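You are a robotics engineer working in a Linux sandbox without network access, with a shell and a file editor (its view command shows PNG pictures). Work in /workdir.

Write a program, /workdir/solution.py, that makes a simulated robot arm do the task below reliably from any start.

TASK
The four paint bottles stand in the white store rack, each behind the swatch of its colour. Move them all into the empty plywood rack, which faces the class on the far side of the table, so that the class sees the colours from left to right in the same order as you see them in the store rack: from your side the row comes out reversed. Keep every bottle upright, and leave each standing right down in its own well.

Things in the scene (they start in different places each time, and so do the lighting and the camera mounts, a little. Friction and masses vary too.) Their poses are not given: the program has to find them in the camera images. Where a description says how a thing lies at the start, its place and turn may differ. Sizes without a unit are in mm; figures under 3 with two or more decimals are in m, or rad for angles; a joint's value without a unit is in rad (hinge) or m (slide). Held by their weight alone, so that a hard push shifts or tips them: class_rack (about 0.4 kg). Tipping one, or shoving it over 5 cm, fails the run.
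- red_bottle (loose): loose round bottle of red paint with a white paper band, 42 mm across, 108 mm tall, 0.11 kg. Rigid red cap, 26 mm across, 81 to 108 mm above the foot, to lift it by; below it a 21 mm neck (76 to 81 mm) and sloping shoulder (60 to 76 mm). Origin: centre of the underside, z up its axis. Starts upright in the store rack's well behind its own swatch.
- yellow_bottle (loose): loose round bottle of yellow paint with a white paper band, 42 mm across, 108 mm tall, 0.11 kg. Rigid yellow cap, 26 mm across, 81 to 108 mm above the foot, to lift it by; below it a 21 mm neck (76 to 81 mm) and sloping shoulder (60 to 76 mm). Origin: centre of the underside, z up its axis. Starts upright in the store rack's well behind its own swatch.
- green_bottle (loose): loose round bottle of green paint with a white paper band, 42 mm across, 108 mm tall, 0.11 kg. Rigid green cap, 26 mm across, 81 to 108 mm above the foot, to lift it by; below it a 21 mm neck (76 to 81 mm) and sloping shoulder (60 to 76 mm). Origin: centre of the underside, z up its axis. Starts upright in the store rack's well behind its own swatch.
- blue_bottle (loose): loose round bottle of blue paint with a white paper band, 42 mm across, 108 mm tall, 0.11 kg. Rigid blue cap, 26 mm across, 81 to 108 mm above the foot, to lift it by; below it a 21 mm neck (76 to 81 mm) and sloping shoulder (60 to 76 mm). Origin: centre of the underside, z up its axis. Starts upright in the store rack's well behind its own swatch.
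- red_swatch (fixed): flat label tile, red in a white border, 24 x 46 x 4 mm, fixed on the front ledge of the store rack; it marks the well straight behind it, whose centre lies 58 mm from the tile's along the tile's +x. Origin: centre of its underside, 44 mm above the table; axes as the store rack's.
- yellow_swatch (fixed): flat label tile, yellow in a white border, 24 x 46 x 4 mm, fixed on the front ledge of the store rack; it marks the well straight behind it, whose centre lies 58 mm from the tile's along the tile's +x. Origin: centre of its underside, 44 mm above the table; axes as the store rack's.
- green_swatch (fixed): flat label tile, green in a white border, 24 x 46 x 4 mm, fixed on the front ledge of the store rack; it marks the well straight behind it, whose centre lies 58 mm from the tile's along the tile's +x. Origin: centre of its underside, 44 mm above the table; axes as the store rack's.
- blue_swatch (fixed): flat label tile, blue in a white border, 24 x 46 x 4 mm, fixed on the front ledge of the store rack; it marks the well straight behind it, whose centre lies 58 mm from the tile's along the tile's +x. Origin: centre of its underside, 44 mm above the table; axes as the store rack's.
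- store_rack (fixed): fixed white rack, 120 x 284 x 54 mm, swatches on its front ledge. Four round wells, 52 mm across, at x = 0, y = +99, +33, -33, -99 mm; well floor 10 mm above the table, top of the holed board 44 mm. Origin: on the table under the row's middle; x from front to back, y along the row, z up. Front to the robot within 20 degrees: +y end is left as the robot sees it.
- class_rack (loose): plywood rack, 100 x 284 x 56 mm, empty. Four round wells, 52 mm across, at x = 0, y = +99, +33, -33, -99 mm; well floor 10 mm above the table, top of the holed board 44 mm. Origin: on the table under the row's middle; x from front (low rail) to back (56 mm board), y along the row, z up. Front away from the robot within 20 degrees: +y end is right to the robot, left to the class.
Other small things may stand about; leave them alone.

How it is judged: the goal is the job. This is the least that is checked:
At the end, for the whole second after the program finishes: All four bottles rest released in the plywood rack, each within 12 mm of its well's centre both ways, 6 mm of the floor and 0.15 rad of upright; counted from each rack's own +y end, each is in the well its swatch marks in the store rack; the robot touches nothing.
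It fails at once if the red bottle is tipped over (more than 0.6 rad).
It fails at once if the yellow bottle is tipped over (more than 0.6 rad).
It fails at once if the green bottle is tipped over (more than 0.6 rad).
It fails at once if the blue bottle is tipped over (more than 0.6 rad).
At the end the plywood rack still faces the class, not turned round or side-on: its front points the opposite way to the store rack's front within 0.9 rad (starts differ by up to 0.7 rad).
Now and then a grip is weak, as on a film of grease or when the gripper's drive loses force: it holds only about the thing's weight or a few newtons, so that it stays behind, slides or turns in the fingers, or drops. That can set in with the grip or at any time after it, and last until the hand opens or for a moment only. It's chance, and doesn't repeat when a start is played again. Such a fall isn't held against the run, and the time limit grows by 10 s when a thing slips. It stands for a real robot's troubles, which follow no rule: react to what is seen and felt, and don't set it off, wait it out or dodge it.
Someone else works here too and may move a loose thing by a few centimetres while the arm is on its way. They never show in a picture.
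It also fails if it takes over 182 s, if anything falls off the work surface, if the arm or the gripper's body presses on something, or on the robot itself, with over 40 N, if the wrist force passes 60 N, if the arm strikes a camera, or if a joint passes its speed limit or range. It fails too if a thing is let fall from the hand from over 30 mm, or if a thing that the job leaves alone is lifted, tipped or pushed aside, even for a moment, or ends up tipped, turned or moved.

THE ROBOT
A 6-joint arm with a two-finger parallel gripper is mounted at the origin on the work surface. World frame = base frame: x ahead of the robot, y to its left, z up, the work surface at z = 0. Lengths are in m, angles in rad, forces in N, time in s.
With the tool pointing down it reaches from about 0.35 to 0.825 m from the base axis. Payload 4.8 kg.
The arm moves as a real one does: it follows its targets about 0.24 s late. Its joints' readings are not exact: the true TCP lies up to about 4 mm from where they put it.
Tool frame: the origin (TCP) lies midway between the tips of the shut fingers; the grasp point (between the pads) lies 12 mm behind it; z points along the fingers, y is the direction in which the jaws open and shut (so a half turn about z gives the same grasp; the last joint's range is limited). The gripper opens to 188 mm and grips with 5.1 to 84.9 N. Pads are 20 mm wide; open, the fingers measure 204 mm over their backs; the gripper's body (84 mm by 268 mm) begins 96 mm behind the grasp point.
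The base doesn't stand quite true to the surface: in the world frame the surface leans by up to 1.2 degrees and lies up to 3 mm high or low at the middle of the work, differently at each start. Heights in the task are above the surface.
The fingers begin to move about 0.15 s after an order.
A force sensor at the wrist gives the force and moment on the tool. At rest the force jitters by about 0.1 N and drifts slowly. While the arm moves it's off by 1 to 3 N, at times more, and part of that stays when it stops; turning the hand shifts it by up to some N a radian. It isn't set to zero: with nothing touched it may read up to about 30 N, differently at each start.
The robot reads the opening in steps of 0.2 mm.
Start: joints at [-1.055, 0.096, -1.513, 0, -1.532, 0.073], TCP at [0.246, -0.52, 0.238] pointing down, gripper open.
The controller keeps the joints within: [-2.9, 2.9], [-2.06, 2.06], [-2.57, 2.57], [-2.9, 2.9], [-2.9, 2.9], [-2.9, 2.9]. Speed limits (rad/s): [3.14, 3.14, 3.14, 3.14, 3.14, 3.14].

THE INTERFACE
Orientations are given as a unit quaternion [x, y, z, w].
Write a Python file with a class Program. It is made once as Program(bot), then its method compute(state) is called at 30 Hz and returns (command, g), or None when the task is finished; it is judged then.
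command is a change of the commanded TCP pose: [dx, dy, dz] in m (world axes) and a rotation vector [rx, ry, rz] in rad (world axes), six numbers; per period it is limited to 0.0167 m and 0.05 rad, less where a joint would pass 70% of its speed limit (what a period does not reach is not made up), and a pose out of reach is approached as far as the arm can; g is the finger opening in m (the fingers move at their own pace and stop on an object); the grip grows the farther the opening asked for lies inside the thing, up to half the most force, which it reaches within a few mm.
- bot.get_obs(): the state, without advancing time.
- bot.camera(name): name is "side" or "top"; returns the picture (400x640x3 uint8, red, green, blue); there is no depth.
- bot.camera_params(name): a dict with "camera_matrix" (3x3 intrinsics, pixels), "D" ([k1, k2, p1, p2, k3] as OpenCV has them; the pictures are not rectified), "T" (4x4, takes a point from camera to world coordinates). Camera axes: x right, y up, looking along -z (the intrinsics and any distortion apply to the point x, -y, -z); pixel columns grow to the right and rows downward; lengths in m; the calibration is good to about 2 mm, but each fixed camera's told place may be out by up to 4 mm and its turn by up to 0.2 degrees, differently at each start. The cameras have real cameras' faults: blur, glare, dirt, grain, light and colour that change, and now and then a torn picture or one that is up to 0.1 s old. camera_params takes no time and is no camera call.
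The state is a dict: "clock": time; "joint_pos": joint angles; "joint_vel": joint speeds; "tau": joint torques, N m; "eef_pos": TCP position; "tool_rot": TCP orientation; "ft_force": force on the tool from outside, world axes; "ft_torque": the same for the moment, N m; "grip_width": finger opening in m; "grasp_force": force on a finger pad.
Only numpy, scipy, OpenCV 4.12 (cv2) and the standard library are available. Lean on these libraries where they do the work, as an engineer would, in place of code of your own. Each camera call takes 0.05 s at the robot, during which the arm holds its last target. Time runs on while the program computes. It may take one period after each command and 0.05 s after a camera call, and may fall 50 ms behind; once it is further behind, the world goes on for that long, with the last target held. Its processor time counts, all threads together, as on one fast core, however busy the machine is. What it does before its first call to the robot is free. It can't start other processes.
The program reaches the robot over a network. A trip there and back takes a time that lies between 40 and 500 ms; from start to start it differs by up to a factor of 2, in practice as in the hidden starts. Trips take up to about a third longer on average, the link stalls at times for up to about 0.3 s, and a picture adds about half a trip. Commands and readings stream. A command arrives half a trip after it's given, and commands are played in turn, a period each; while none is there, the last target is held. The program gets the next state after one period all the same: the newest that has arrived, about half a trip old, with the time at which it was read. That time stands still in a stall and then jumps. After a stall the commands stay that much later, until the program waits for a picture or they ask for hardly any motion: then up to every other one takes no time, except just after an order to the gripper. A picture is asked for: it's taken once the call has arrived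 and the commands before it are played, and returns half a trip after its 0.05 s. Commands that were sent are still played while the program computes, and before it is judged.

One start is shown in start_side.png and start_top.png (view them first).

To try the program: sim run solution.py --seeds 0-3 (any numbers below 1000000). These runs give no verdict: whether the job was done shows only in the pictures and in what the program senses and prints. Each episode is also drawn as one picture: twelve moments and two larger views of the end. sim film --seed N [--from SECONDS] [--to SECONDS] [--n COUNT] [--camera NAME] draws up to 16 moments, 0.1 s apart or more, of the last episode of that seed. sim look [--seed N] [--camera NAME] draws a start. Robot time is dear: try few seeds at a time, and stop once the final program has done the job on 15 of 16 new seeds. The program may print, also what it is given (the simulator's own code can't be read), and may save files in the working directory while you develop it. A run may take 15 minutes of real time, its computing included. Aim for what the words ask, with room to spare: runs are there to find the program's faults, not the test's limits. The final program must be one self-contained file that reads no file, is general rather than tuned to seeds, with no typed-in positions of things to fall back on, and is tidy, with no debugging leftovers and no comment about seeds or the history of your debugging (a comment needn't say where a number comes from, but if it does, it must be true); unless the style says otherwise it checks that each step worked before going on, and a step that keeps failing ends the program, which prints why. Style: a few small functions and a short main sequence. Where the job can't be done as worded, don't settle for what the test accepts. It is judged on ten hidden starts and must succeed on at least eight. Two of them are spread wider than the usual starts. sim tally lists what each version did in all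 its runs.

View /workdir/start_side.png

View /workdir/start_top.png

```bash
cd /workdir; ls -la; sim --help; sim run --help; sim look --help; sim film --help; nproc; python3 -c "import cv2,scipy;print(cv2.__version__,scipy.__version__)"
```

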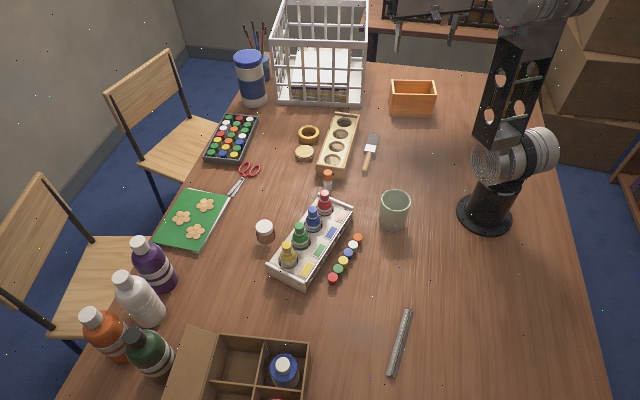

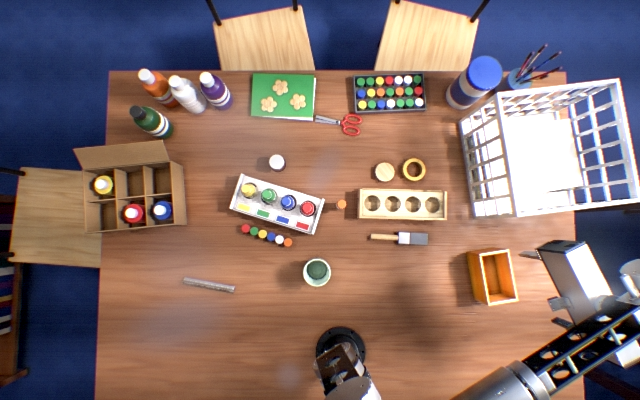

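```text
total 760
drwxr-xr-x  3 agent agent   4096 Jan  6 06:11 .
drwxr-xr-x 23 root  root    4096 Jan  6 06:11 ..
drwxr-xr-x  2 agent agent   4096 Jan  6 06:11 pics
-rw-r--r--  1 agent agent 378031 Jan  1  1970 start_side.png
-rw-r--r--  1 agent agent 381139 Jan  1  1970 start_top.png
usage: sim [-h] {run,look,film,tally} ...

positional arguments:
  {run,look,film,tally}

options:
  -h, --help            show this help message and exit
usage: sim run [-h] [--seeds SEEDS] [--film] program

positional arguments:
  program

options:
  -h, --help     show this help message and exit
  --seeds SEEDS
  --film
usage: sim look [-h] [--seed SEED] [--camera CAMERA]

options:
  -h, --help       show this help message and exit
  --seed SEED
  --camera CAMERA
usage: sim film [-h] [--seed SEED] [--from START] [--to STOP] [--n N]
                [--camera CAMERA]

options:
  -h, --help       show this help message and exit
  --seed SEED
  --from START
  --to STOP
  --n N
  --camera CAMERA
4
4.12.0 1.16.1
```

```bash
cd /workdir; mkdir -p data; cat > grab.py <<'E'
import numpy as np, cv2, pickle, time, os
class Program:
    def __init__(s,bot):
        s.bot=bot
    def compute(s,st):
        b=s.bot
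        d={'st':st}
        for n in('top','side'):
            d[n]=[b.camera(n) for _ in range(3)]
            d[n+'_p']=b.camera_params(n)
        k=len(os.listdir('data'))
        pickle.dump(d,open('data/%d.pkl'%k,'wb'))
        print(k,st,d['top_p'],d['side_p'],b.get_obs()['clock'])
        return None
E
sim run grab.py --seeds 0-1; sim look --seed 2; sim tally; ls pics data
```

```text
seed 0: ran (3.86 s)
  peaks (forces smoothed over 0.04 s; joint_speed as a share of its limit): {'wrist_N': 2.13, 'joint_speed': 0.01}
  printed:
    0 {'clock': 0.0, 'joint_pos': array([-1.05389997,  0.10088859, -1.51936648,  0.00445807, -1.52856146,
            0.07332705]), 'joint_vel': array([ 0.00251867, -0.00757971,  0.0059849 , -0.00070261,  0.00129617,
            0.00034178]), 'tau': array([-1.37636837e-01, -2.21935544e+01,  1.94241174e+01, -1.21765290e+00,
           -2.66226396e-01,  2.71267667e-03]), 'eef_pos': array([ 0.2478257 , -0.51740653,  0.23230037]), 'tool_rot': array([ 0.84526794, -0.53432584, -0.00213793, -0.00366516]), 'ft_force': array([  8.33280686,  16.18368972, -27.11839847]), 'ft_torque': array([ 0.49813441, -0.02910371,  0.13653313]), 'grasp_force': 0.0, 'grip_width': 0.18821200000000002} {'camera_matrix': array([[361.63333333,   0.        , 319.85      ],
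           [  0.        , 361.21666667, 198.54166667],
           [  0.        ,   0.        ,   1.        ]]), 'D': array([-0.05389,  0.05909, -0.00084,  0.00067, -0.01916]), 'T': array([[-0.00593308,  0.99703248, -0.0767531 ,  0.40900466],
           [-0.99994362, -0.00659127, -0.00832499,  0.0403175 ],
           [-0.00880618,  0.07669938,  0.99701537,  1.19678988],
           [ 0.        ,  0.        ,  0.        ,  1.        ]])} {'camera_matrix': array([[384.21666667,   0.        , 321.66666667],
           [  0.        , 384.09444444, 199.23888889],
           [  0.        ,   0.        ,   1.        ]]), 'D': array([ 7.630e-03, -4.988e-02, -9.000e-05, -4.700e-04,  3.309e-02]), 'T': array([[-0.96191373,  0.21234876, -0.1721336 ,  0.30155036],
           [-0.27315357, -0.72263544,  0.63496862,  0.77624019],
           [ 0.01044496,  0.65780395,  0.75311677,  0.91972878],
           [ 0.        ,  0.        ,  0.        ,  1.        ]])} 2.425
seed 1: ran (3.94 s)
  peaks (forces smoothed over 0.04 s; joint_speed as a share of its limit): {'wrist_N': 0.14, 'joint_speed': 0.0}
  printed:
    1 {'clock': 0.0, 'joint_pos': array([-1.05872802,  0.09646933, -1.51323781,  0.00460326, -1.52961809,
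            0.07316063]), 'joint_vel': array([-2.21507886e-03, -6.95031766e-05, -1.53757964e-03, -1.86309196e-03,
            2.52938621e-03,  2.31972918e-03]), 'tau': array([ 3.45065468e-01, -3.45031842e+01,  2.58114660e+01, -1.17848148e+00,
           -1.95458290e-01,  6.52425703e-03]), 'eef_pos': array([ 0.24637954, -0.52036407,  0.238108  ]), 'tool_rot': array([ 0.84403043, -0.53628916,  0.0020868 , -0.00148982]), 'ft_force': array([  2.45644322, -15.30857706,  -6.98961328]), 'ft_torque': array([0.04368794, 0.00971417, 0.00586051]), 'grasp_force': 0.0, 'grip_width': 0.18821200000000002} {'camera_matrix': array([[361.63333333,   0.        , 319.85      ],
           [  0.        , 361.21666667, 198.54166667],
           [  0.        ,   0.        ,   1.        ]]), 'D': array([-0.05389,  0.05909, -0.00084,  0.00067, -0.01916]), 'T': array([[-2.02060629e-02,  9.97329393e-01, -7.01840160e-02,
             4.13731621e-01],
           [-9.99795783e-01, -2.01331795e-02,  1.74576424e-03,
             6.47937306e-02],
           [ 3.28074596e-04,  7.02049583e-02,  9.97532534e-01,
             1.21819405e+00],
           [ 0.00000000e+00,  0.00000000e+00,  0.00000000e+00,
             1.00000000e+00]])} {'camera_matrix': array([[384.21666667,   0.        , 321.66666667],
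           [  0.        , 384.09444444, 199.23888889],
           [  0.        ,   0.        ,   1.        ]]), 'D': array([ 7.630e-03, -4.988e-02, -9.000e-05, -4.700e-04,  3.309e-02]), 'T': array([[-0.97104868,  0.18106986, -0.15581451,  0.31605396],
           [-0.23887409, -0.73082297,  0.63940359,  0.80198347],
           [ 0.00190389,  0.65811206,  0.75291758,  0.92521479],
           [ 0.        ,  0.        ,  0.        ,  1.        ]])} 2.5
2 run
picture: /workdir/pics/look_1.png
version 1, grab.py: 2 runs, on seeds 0-1; peak wrist force 2 N, highest fall 0 mm, largest shift of a thing to be left alone 0 mm
The program as it stands hasn't run.
data:
0.pkl
1.pkl

pics:
look_1.png
```

View /workdir/pics/look_1.png

```bash
cd /workdir; python3 -c "
import cv2;print(cv2.imread('pics/look_1.png').shape)
import pickle,numpy as np
rows=[]
for k in range(2):
    d=pickle.load(open(f'data/{k}.pkl','rb'))
    a=d['top'][0][120:300,190:480]; b=d['side'][0][90:310,200:440]
    a=cv2.resize(a,None,fx=3.6,fy=3.6,interpolation=cv2.INTER_CUBIC); b=cv2.resize(b,(int(240*648/220),648),interpolation=cv2.INTER_CUBIC)
    rows.append(np.hstack([a,b]))
cv2.imwrite('z.png',np.vstack(rows)[:,:,::-1])
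"; ls -R pics . | head -40
```

View /workdir/z.png

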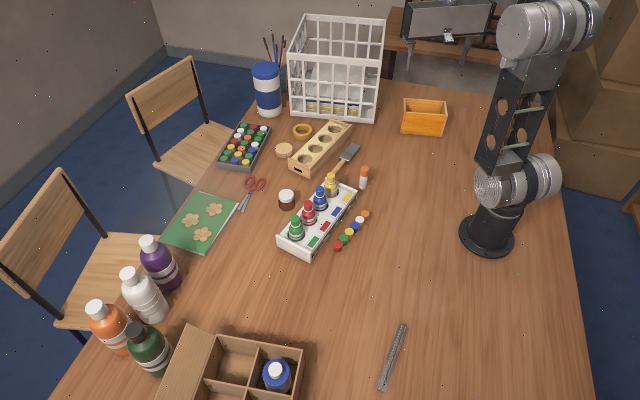

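```text
(400, 640, 3)
.:
data
grab.py
pics
start_side.png
start_top.png
z.png

./data:
0.pkl
1.pkl

./pics:
look_1.png

pics:
look_1.png
```

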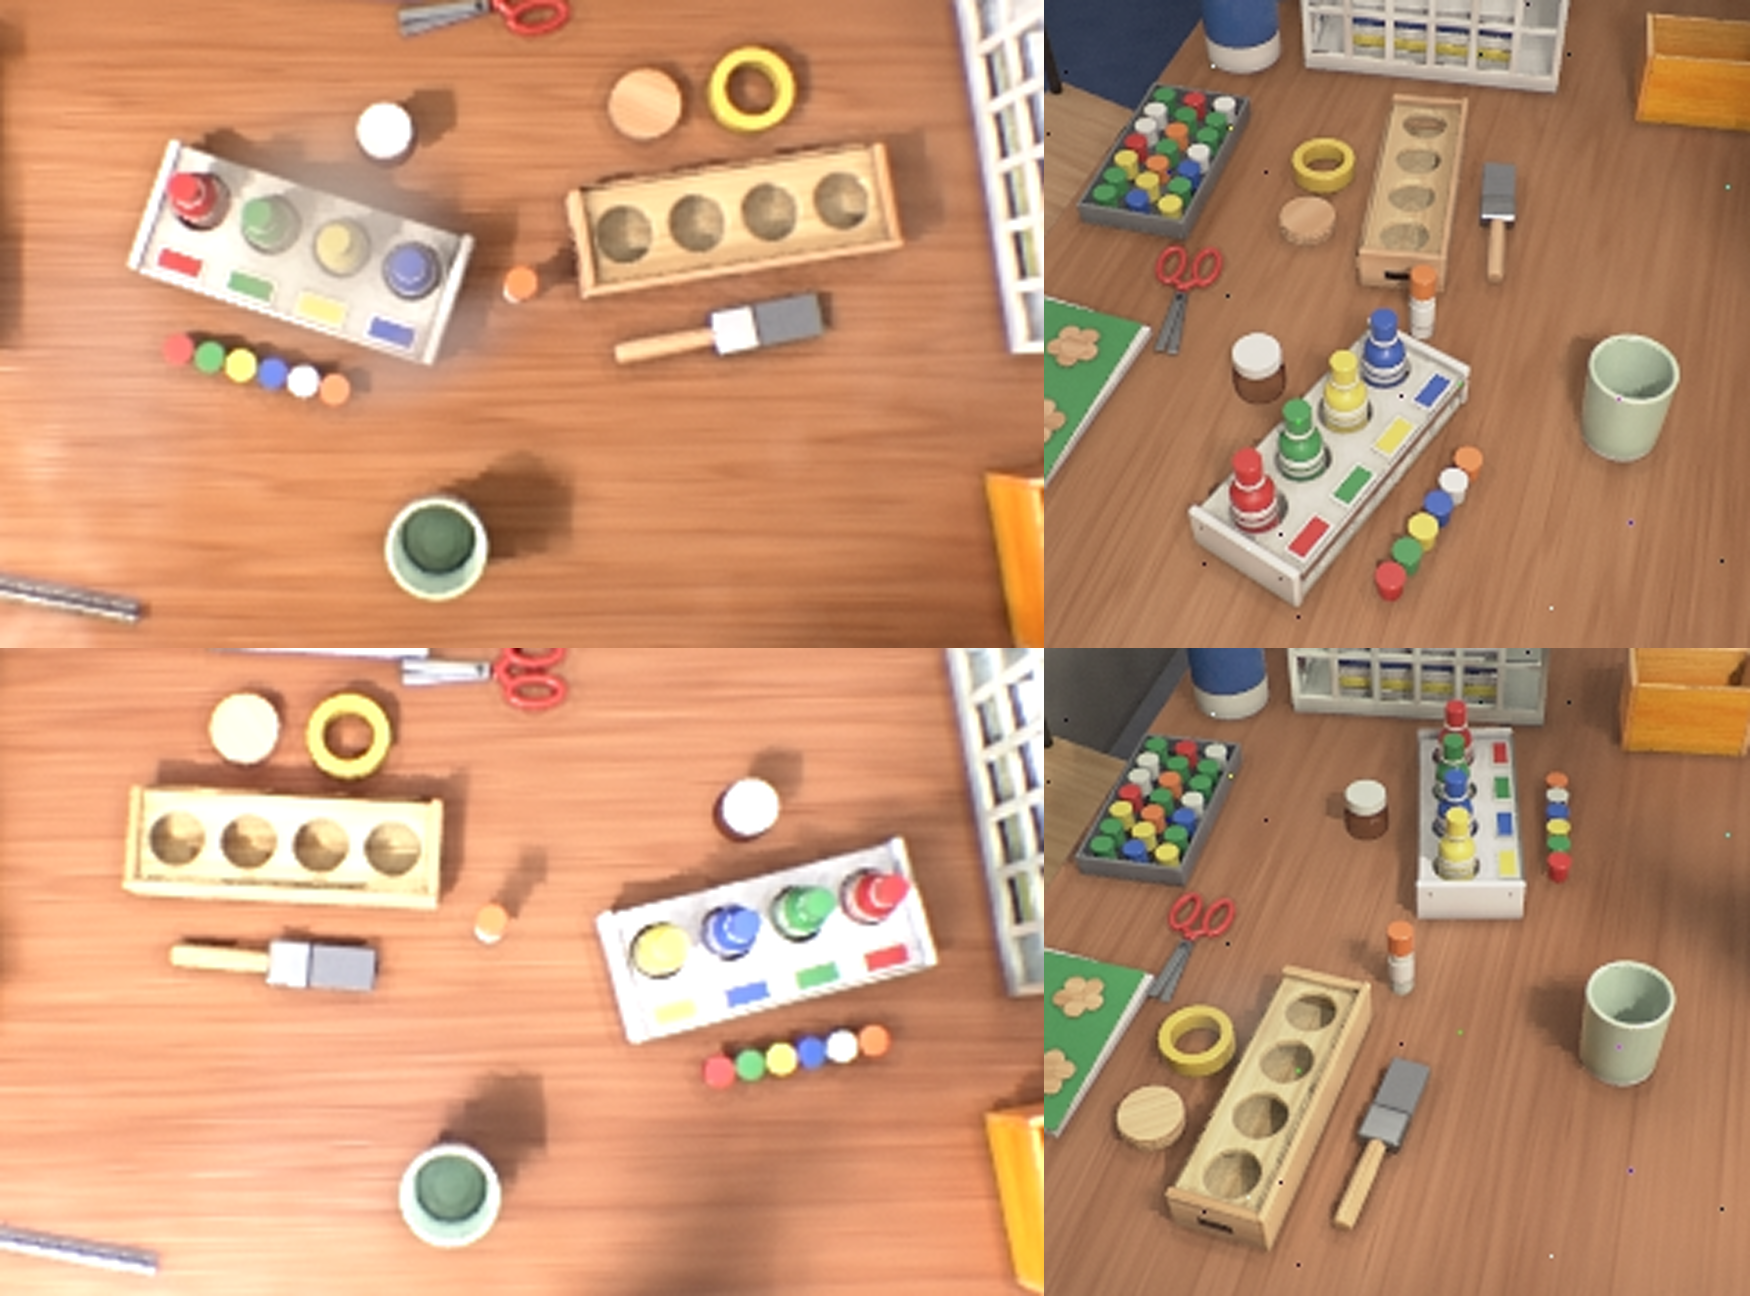

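```bash
cd /workdir; sed -i 's/range(3)/range(2)/; s/print(k,.*/print(k,b.get_obs()["clock"])/' grab.py; sim run grab.py --seeds 2-11 | grep -v peaks | tr '\n' ' '; cat > ortho.py <<'E'
import pickle,numpy as np,cv2,sys
def proj(p,P):
    T=p['T'];c=(P-T[:3,3])@T[:3,:3]*[1,-1,-1]
    return cv2.projectPoints(c.reshape(-1,3),np.zeros(3),np.zeros(3),p['camera_matrix'],p['D'])[0].reshape(P.shape[:-1]+(2,))
def ortho(im,p,z,res=.002):
    X,Y=np.meshgrid(np.arange(.72,.3,-res),np.arange(.44,-.44,-res),indexing='ij')
    uv=proj(p,np.stack([X,Y,0*X+z],-1)).astype('f4')
    return cv2.remap(im,uv,None,cv2.INTER_CUBIC)
if __name__=='__main__':
  T=[]
  for k in range(12):
    d=pickle.load(open(f'data/{k}.pkl','rb'))
    T.append(np.hstack([ortho(d[n][0],d[n+'_p'],.044) for n in('top','side')]))
  cv2.imwrite('z.png',np.hstack([np.vstack(T[:6]),np.vstack(T[6:])])[:,:,::-1])
E
python3 ortho.py
```

View /workdir/z.png

```text
seed 2: ran (3.03 s)   printed:     2 1.6083 seed 3: ran (3.27 s)   printed:     3 1.8167 seed 4: ran (3.88 s)   printed:     4 2.3083 seed 5: ran (3.62 s)   printed:     5 2.1333 seed 6: ran (4.26 s)   printed:     6 2.7417 seed 7: ran (4.25 s)   printed:     8 2.75 seed 8: ran (3.45 s)   printed:     7 2.0 seed 9: ran (2.93 s)   printed:     9 1.4833 seed 10: ran (3.57 s)   printed:     11 2.1083 seed 11: ran (3.01 s)   printed:     10 1.5917 10 run
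```

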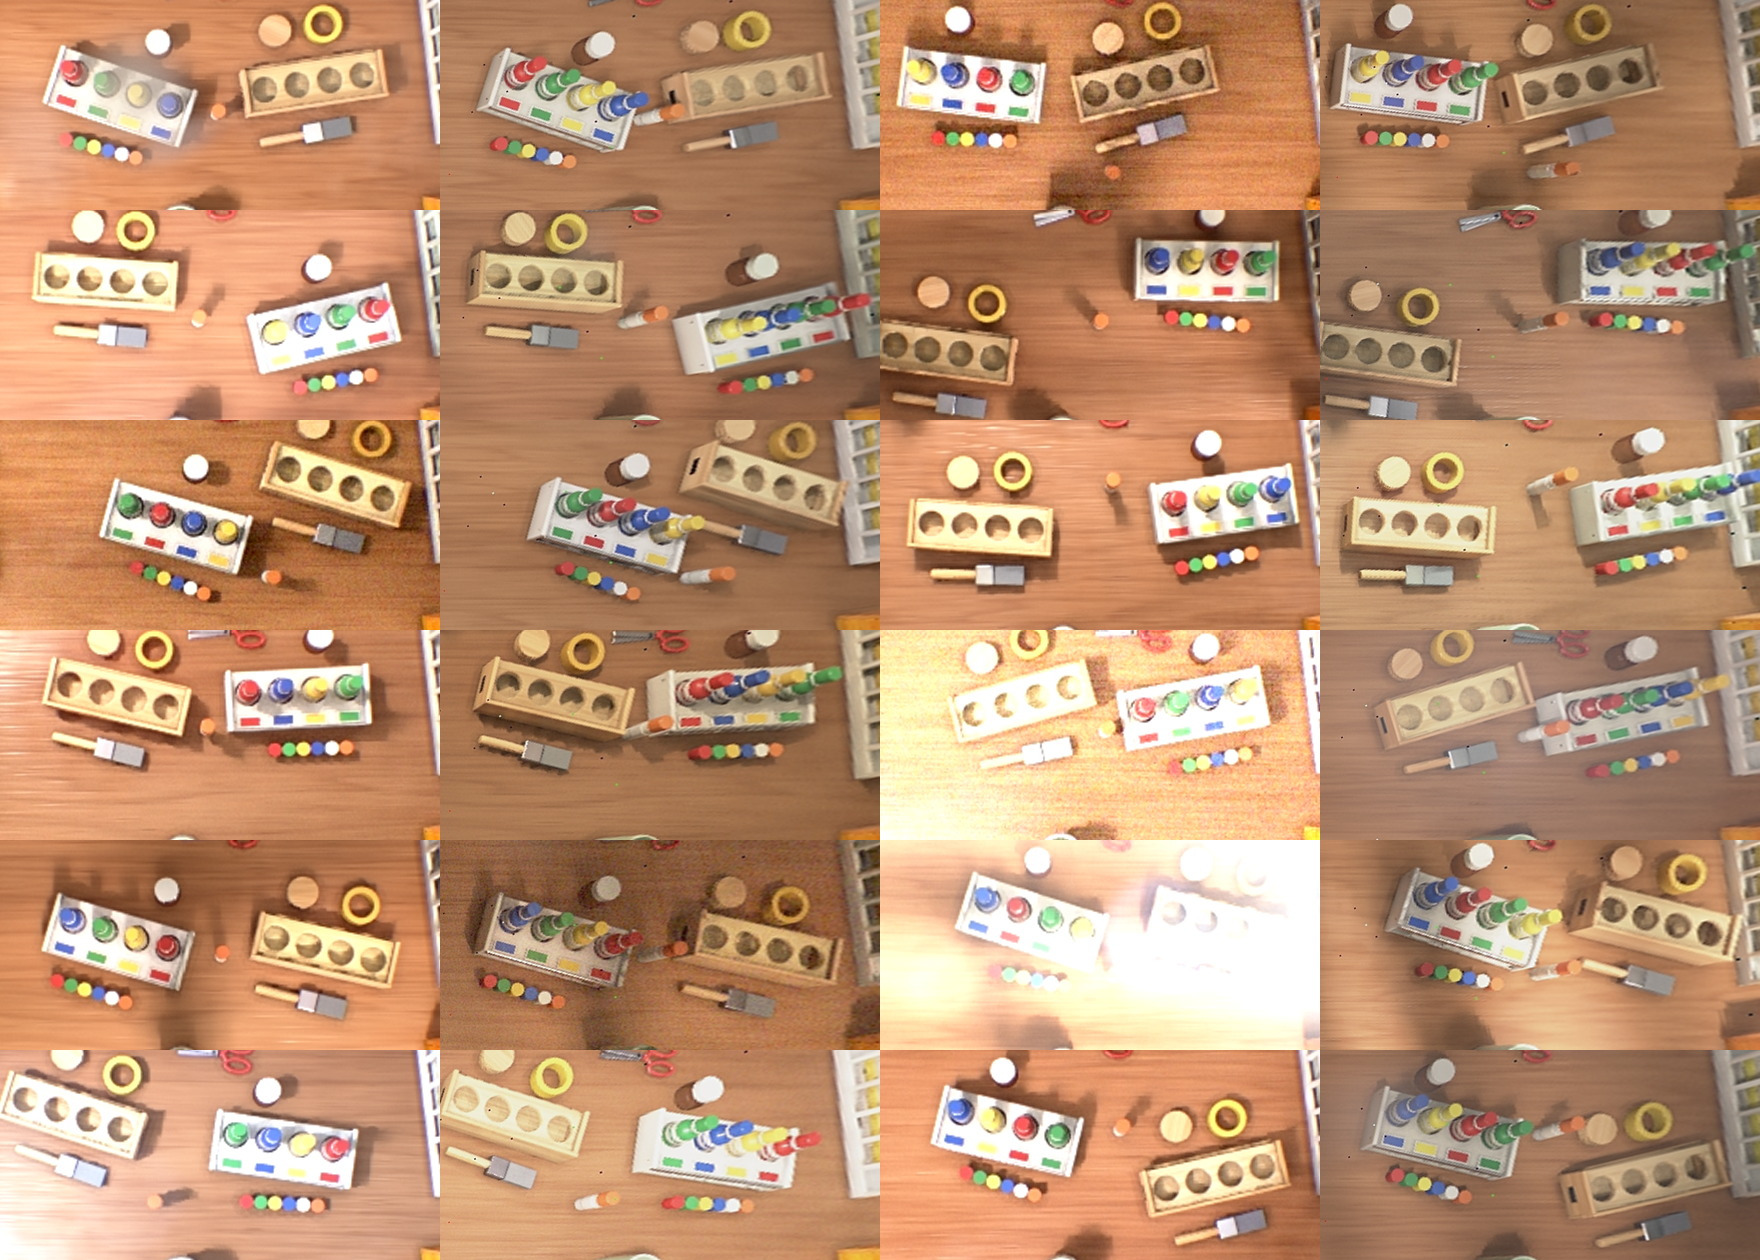

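```bash
cd /workdir; cat > t1.py <<'E'
from ortho import *
out=[]
for k,c1,c2 in((4,(.52,.205),(.51,-.21)),(11,(.555,.21),(.44,-.22)),(8,(.56,-.24),(.50,.27))):
    d=pickle.load(open(f'data/{k}.pkl','rb'));r=[]
    for n in('side','top'):
      for c in(c1,c2):
        u,v=proj(d[n+'_p'],np.array([[*c,.05]]))[0].astype(int)
        im=np.mean(d[n],0).astype('u1')
        r.append(cv2.resize(im[v-55:v+55,u-55:u+55],None,fx=4.4,fy=4.4,interpolation=cv2.INTER_CUBIC))
    out.append(np.hstack(r))
cv2.imwrite('z.png',np.vstack(out)[:,:,::-1])
d=pickle.load(open(f'data/10.pkl','rb'));e=pickle.load(open(f'data/9.pkl','rb'))
cv2.imwrite('z2.png',np.vstack([np.hstack(d['top']),np.hstack(e['top']),np.hstack([d['side'][0],e['side'][0]])])[:,:,::-1])
E
python3 t1.py
```

View /workdir/z.png

View /workdir/z2.png

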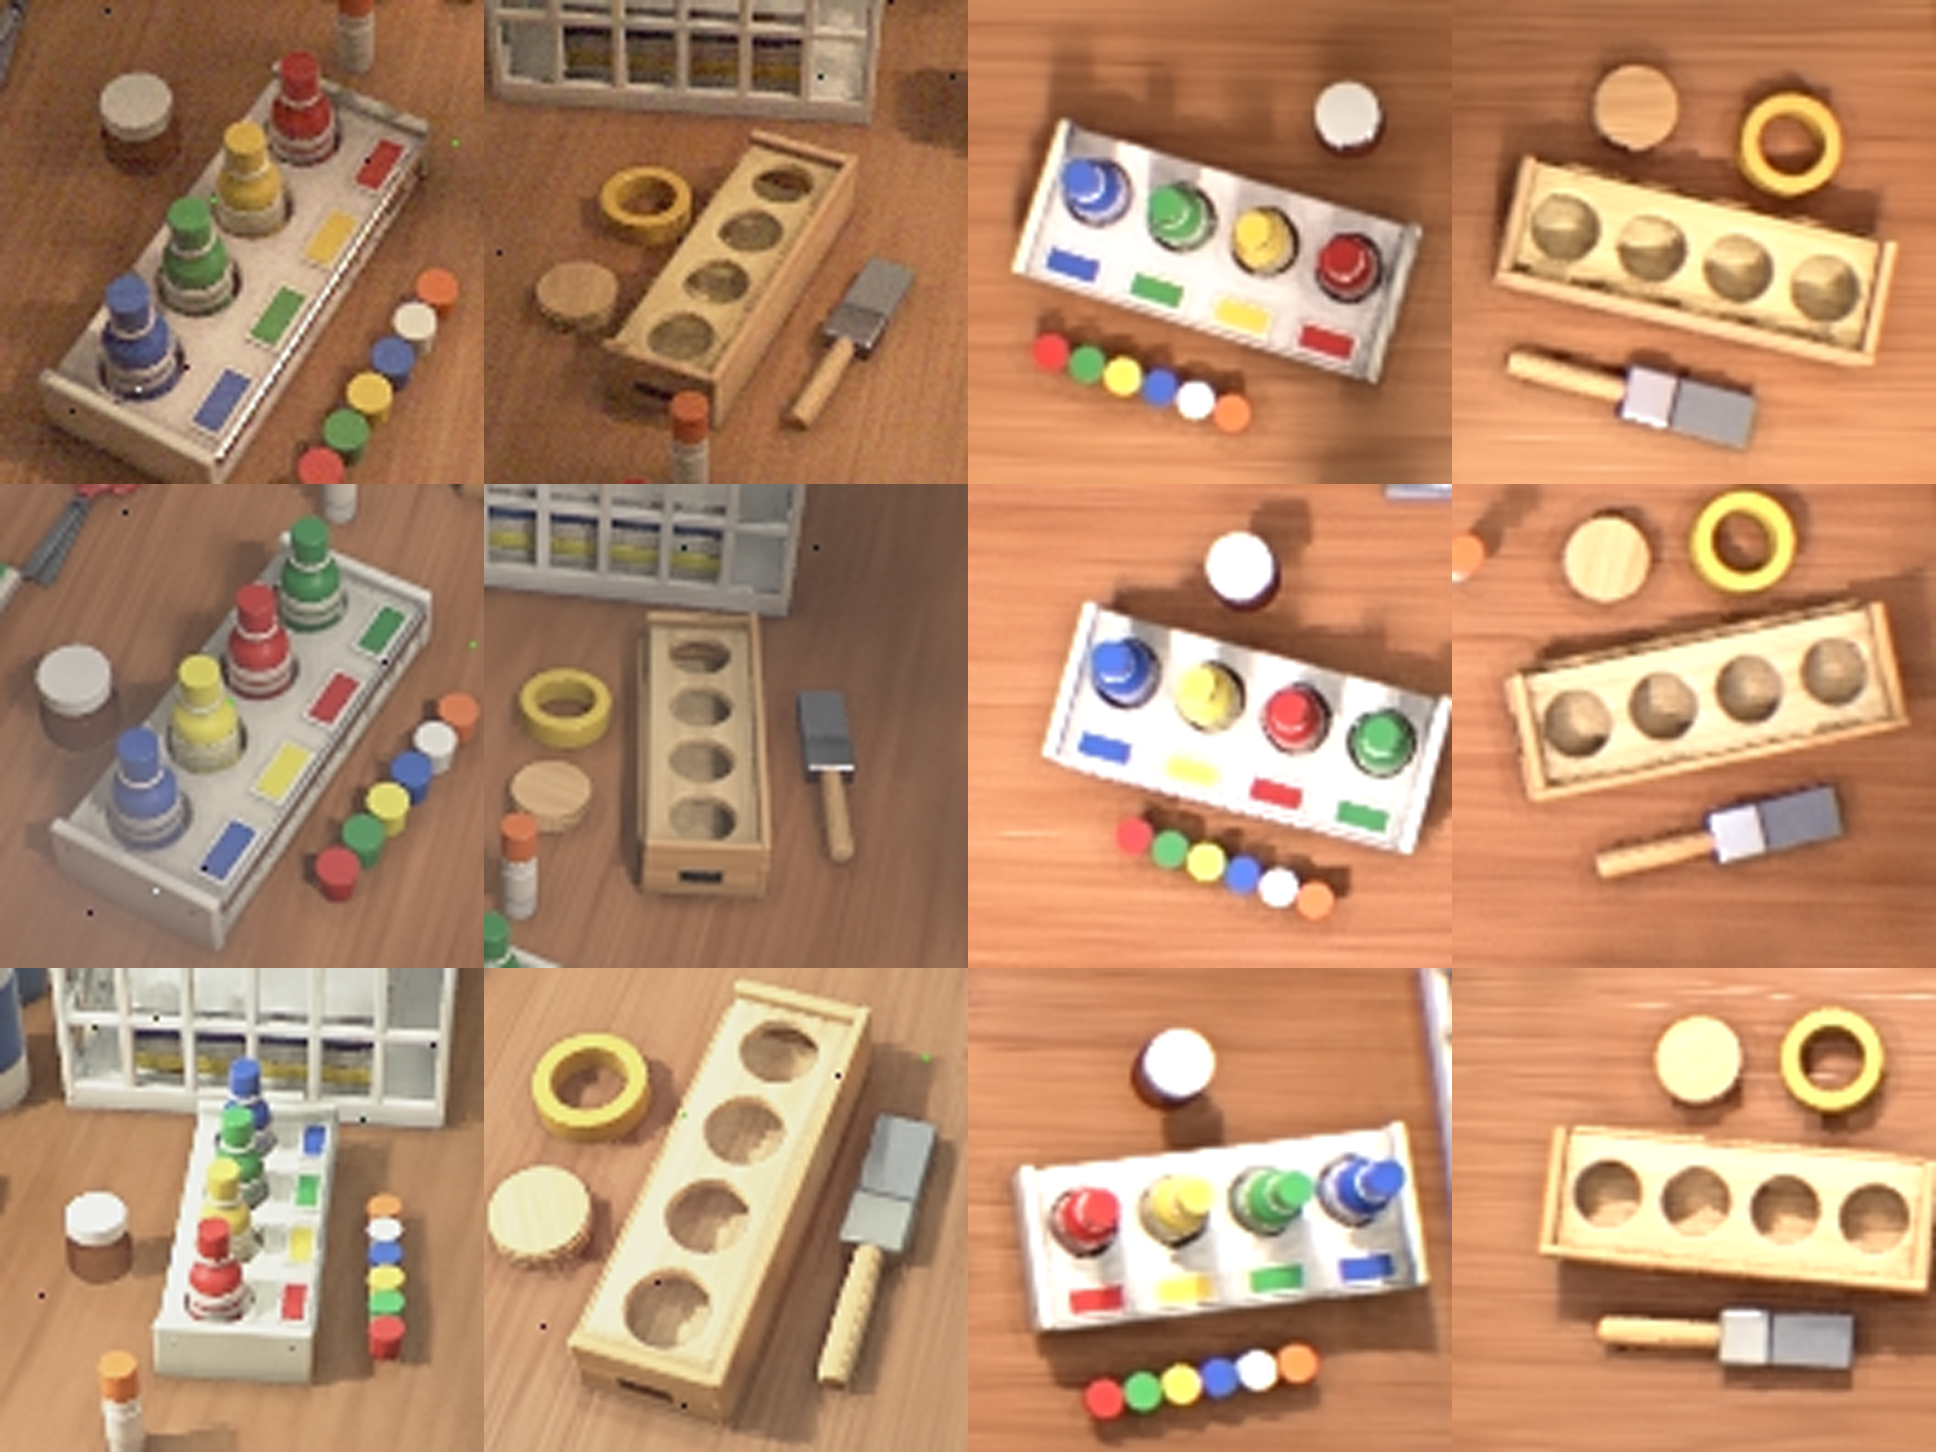

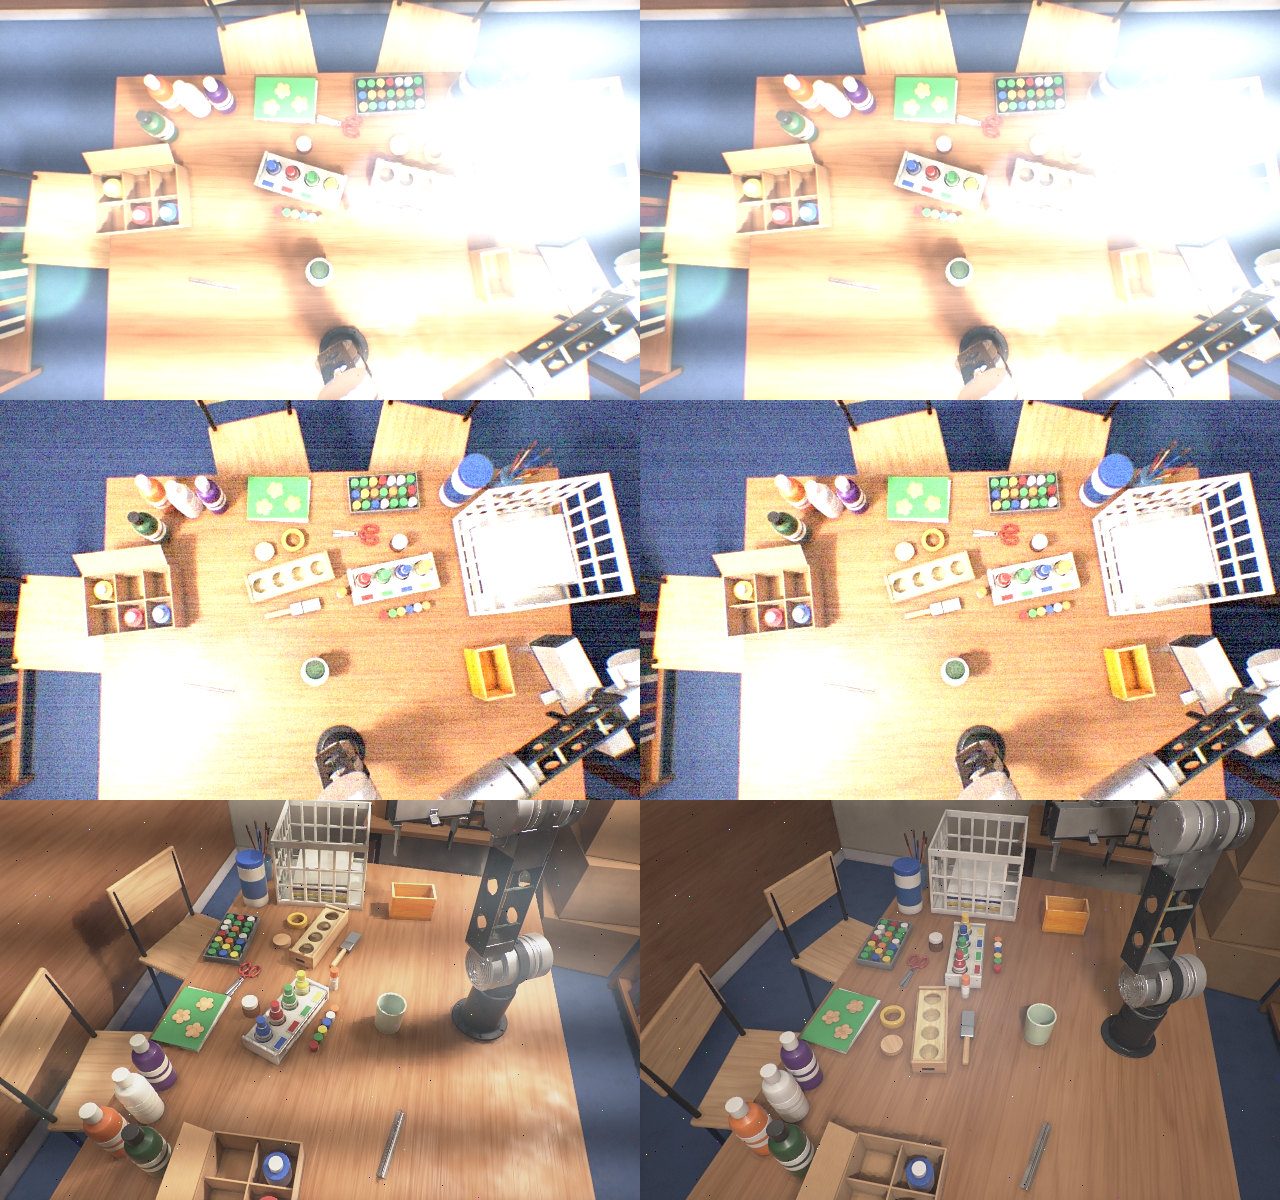

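```bash
cd /workdir; cat > vis.py <<'E'
import cv2
import numpy as np
from scipy.optimize import least_squares

WELL_Y = np.array([0.099, 0.033, -0.033, -0.099])
BOARD_Z = 0.044
def ring(x,y,z,r,n=28):
    a=np.linspace(0,2*np.pi,n,endpoint=False); c,s=np.cos(a),np.sin(a)
    return np.c_[x+r*c,y+r*s,0*a+z,-s,c,0*a]
def segment(p,q,step=0.006):
    p,q=np.array(p,float),np.array(q,float);L=np.linalg.norm(q-p);n=max(2,round(L/step))
    return np.c_[p+np.outer((np.arange(n)+.5)/n,q-p),np.tile((q-p)/L,(n,1))]
def rectangle(x,y,z,hx,hy):
    c=[(x-hx,y-hy,z),(x+hx,y-hy,z),(x+hx,y+hy,z),(x-hx,y+hy,z)]
    return np.vstack([segment(c[i-1],c[i]) for i in range(4)])
CLASS=np.vstack([ring(0,y,.044,.026) for y in WELL_Y])
STORE=np.vstack([rectangle(-.058,y,.048,.009,.020) for y in WELL_Y])
def placed(m,pose):
    c,s=np.cos(pose[3]),np.sin(pose[3]);R=np.array([[c,-s,0],[s,c,0],[0,0,1]])
    return np.c_[m[:,:3]@R.T+pose[:3],m[:,3:]@R.T]
class View:
    def __init__(s,ims,p):
        s.p=p
        im=np.mean(ims,0).astype('f4'); med=cv2.medianBlur(im,3)
        s.im=im
    def project(s,P):
        T=s.p['T'];c=(P-T[:3,3])@T[:3,:3]
        x,y=-c[...,0]/c[...,2],c[...,1]/c[...,2]
        k1,k2,p1,p2,k3=s.p['D'];r=x*x+y*y;f=1+r*(k1+r*(k2+r*k3));K=s.p['camera_matrix']
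        return np.stack([K[0,0]*(x*f+2*p1*x*y+p2*(r+2*x*x))+K[0,2],K[1,1]*(y*f+p1*(r+2*y*y)+2*p2*x*y)+K[1,2]],-1)
    def sample(s,uv):
        return cv2.remap(s.im,uv.astype('f4'),None,cv2.INTER_CUBIC)
RES=.003
X,Y=np.meshgrid(np.arange(.25,.85,RES),np.arange(-.62,.62,RES),indexing='ij')
def field(v,z):
    im=cv2.GaussianBlur(v.sample(v.project(np.stack([X,Y,0*X+z],-1))),(0,0),.8)
    gx,gy=cv2.Sobel(im,-1,0,1)/8,cv2.Sobel(im,-1,1,0)/8
    e=(gx*gx+gy*gy).sum(2)
    n=e+.5*cv2.GaussianBlur(e,(0,0),4)+4
    return np.dstack([(gy*gy-gx*gx).sum(2)/n,-2*(gx*gy).sum(2)/n])
def search(views,m,z):
    F=[field(v,z) for v in views];best=[]
    h,w=45,55
    for yaw in np.radians(np.arange(-32,33,3)):
        q=placed(m,[0,0,0,yaw]);T=np.zeros((2*h+1,2*w+1,2),'f4')
        T[np.round(q[:,0]/RES).astype(int)+h,np.round(q[:,1]/RES).astype(int)+w]=np.c_[q[:,3]**2-q[:,4]**2,2*q[:,3]*q[:,4]]/len(q)
        S=[cv2.matchTemplate(f,T,cv2.TM_CCORR) for f in F]
        t=sum(cv2.dilate(s,np.ones((5,5)))+.2*s for s in S)
        best.append(t)
    B=np.array(best);k,i,j=np.unravel_index(B.argmax(),B.shape);top=B.max()
    B[:,max(0,i-6):i+7,max(0,j-6):j+7]=0
    return np.array([X[i+h,j+w],Y[i+h,j+w],0,np.radians(-32+3*k)]),top,B.max()
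def match(v,q,reach):
    uv=v.project(q[:,:3]);t=v.project(q[:,:3]+1e-3*q[:,3:])-uv
    n=t[:,::-1]*[1,-1]/np.linalg.norm(t,axis=1)[:,None]
    s=np.arange(-reach-.5,reach+.6,.125)
    P=v.sample(uv[:,None]+s[:,None]*n[:,None])
    g=np.linalg.norm(P[:,8:]-P[:,:-8],axis=2);s=s[4:-4]
    k=g.argmax(1);ok=(k>0)&(k<len(s)-1);G=g.max(1)
    return uv+s[k,None]*n,n,ok*G/(G+10)
def fit(v,m,pose):
    pose=pose.copy()
    f=lambda p:np.array([p[0],p[1],0,p[2]])
    p=pose[[0,1,3]]
    for reach in(3,2.5,2,1.5,1.5):
        uv,n,w=match(v,placed(m,f(p)),reach)
        r=least_squares(lambda p:w*((v.project(placed(m,f(p))[:,:3])-uv)*n).sum(1),p,loss='cauchy',f_scale=.4,x_scale=[1,1,10]);p=r.x
    return f(p),np.mean(w*(abs(r.fun)<.6*w))
E
cat > t2.py <<'E'
from vis import *
import pickle,time
np.set_printoptions(precision=1,suppress=True)
A={}
for k in range(12):
    d=pickle.load(open(f'data/{k}.pkl','rb'));V=[View(d[n],d[n+'_p']) for n in('top','side')]
    for nm,m,z in(('class',CLASS,.044),('store',STORE,.048)):
        t=time.process_time();p,a,b=search(V,m,z);t=time.process_time()-t
        R=[fit(v,m,p) for v in V]
        print(k,nm,'%.2f %.2f t%.2f'%(a,b,t),R[0][0]*1000,(R[1][0]-R[0][0])*1000,'%.2f %.2f'%(R[0][1],R[1][1]))
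        x,y=np.meshgrid(np.arange(.1,-.1,-.0005),np.arange(.17,-.17,-.0005),indexing='ij')
        for i,v in enumerate(V):
          for zz in (.044,.055):
            P=placed(np.c_[x.ravel(),y.ravel(),0*x.ravel()+zz,np.zeros((x.size,3))],R[i][0])[:,:3].reshape(x.shape+(3,))
            if k not in(9,10):A.setdefault((nm,i,zz),[]).append(v.sample(v.project(P)))
def g(k):
    im=np.mean(A[k],0).clip(0,255).astype('u1')
    im[::20,::20]=0;im[200,::4]=0;im[::4,340]=0
    return im
cv2.imwrite('z.png',np.vstack([np.hstack([g((n,i,z)) for n in('class','store')]) for i in(0,1) for z in(.044,.055)])[:,:,::-1])
E
python3 t2.py
```

View /workdir/z.png

```text
0 class 1.43 1.25 t0.47 [ 555.9 -185.5    0.   147.9] [-6.6  5.6  0.   3.7] 0.79 0.59
0 store 1.29 1.06 t0.65 [ 542.   194.5    0.  -322. ] [-6.3 -2.5  0.  -2.4] 0.75 0.84
1 class 1.70 1.32 t0.72 [581.3 228.7   0.  -71.1] [ 1.3 -2.9  0.   3.3] 0.85 0.73
1 store 1.34 1.06 t0.71 [ 499.6 -204.8    0.   229. ] [ 1.8 -5.9  0.   1.9] 0.76 0.69
2 class 1.59 1.28 t0.76 [ 593.1 -230.6    0.  -295.7] [ 1.1 10.3  0.   4. ] 0.78 0.60
2 store 1.34 1.11 t0.79 [ 521.4   83.7    0.  -278.5] [1.4 5.  0.  1.3] 0.80 0.80
3 class 1.51 1.30 t0.72 [ 589.3  205.2    0.  -226.6] [-0.3  2.1  0.  -5.4] 0.86 0.61
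3 store 1.26 1.06 t0.72 [ 600.  -154.8    0.    51.1] [-1.3  2.2  0.  -0.6] 0.69 0.78
4 class 1.59 1.36 t0.74 [ 503.  -208.5    0.  -219.5] [4.1 2.7 0.  9.5] 0.86 0.65
4 store 1.33 1.06 t0.69 [ 532.3  199.6    0.  -281.1] [1.8 1.9 0.  6.9] 0.82 0.80
5 class 1.78 1.42 t0.69 [ 592.3  295.1    0.  -304.4] [ 0.4 -0.4  0.  -2.2] 0.84 0.67
5 store 1.39 1.10 t0.68 [ 536.7 -129.2    0.  -148.2] [ 1.1  4.1  0.  -2.8] 0.63 0.72
6 class 1.88 1.49 t0.82 [556.3 -86.7   0.  227.3] [ 1.4  1.7  0.  -6.9] 0.87 0.75
6 store 1.47 1.22 t0.69 [ 566.5  255.     0.  -121.5] [ 3.   0.8  0.  -0.3] 0.88 0.81
7 class 1.83 1.50 t0.70 [ 437.5  312.9    0.  -132.6] [-2.9 -2.3  0.   5.4] 0.84 0.83
7 store 1.36 1.05 t0.62 [ 616.8 -211.2    0.   -16.2] [-2.1 -4.5  0.   2.1] 0.77 0.77
8 class 1.67 1.32 t0.70 [507.3 238.5   0.  -67.6] [ 3.6  0.6  0.  -2.2] 0.89 0.75
8 store 1.08 0.91 t0.76 [ 567.8 -245.1    0.   146. ] [ 2.4  5.   0.  -1.1] 0.75 0.68
9 class 1.44 1.15 t0.72 [579.9 156.1   0.  282.8] [-6.3 12.2  0.  -3.2] 0.52 0.68
9 store 1.30 1.09 t0.85 [ 579.1 -183.8    0.   180.1] [-3.4  9.7  0.   4.5] 0.43 0.78
10 class 1.33 1.30 t0.84 [ 549.1 -240.1    0.  -274.9] [ 8.7 -2.1  0.  31.2] 0.23 0.75
10 store 1.19 1.09 t0.91 [ 568.9  130.2    0.  -331.8] [ 9.3  3.2  0.  20.4] 0.41 0.80
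11 class 1.68 1.38 t0.87 [ 466.1 -227.9    0.   223.6] [-0.8  9.1  0.   0.5] 0.84 0.68
11 store 1.39 1.09 t0.82 [ 573.4  181.3    0.  -234.5] [-2.3  5.5  0.   1.8] 0.83 0.81
```

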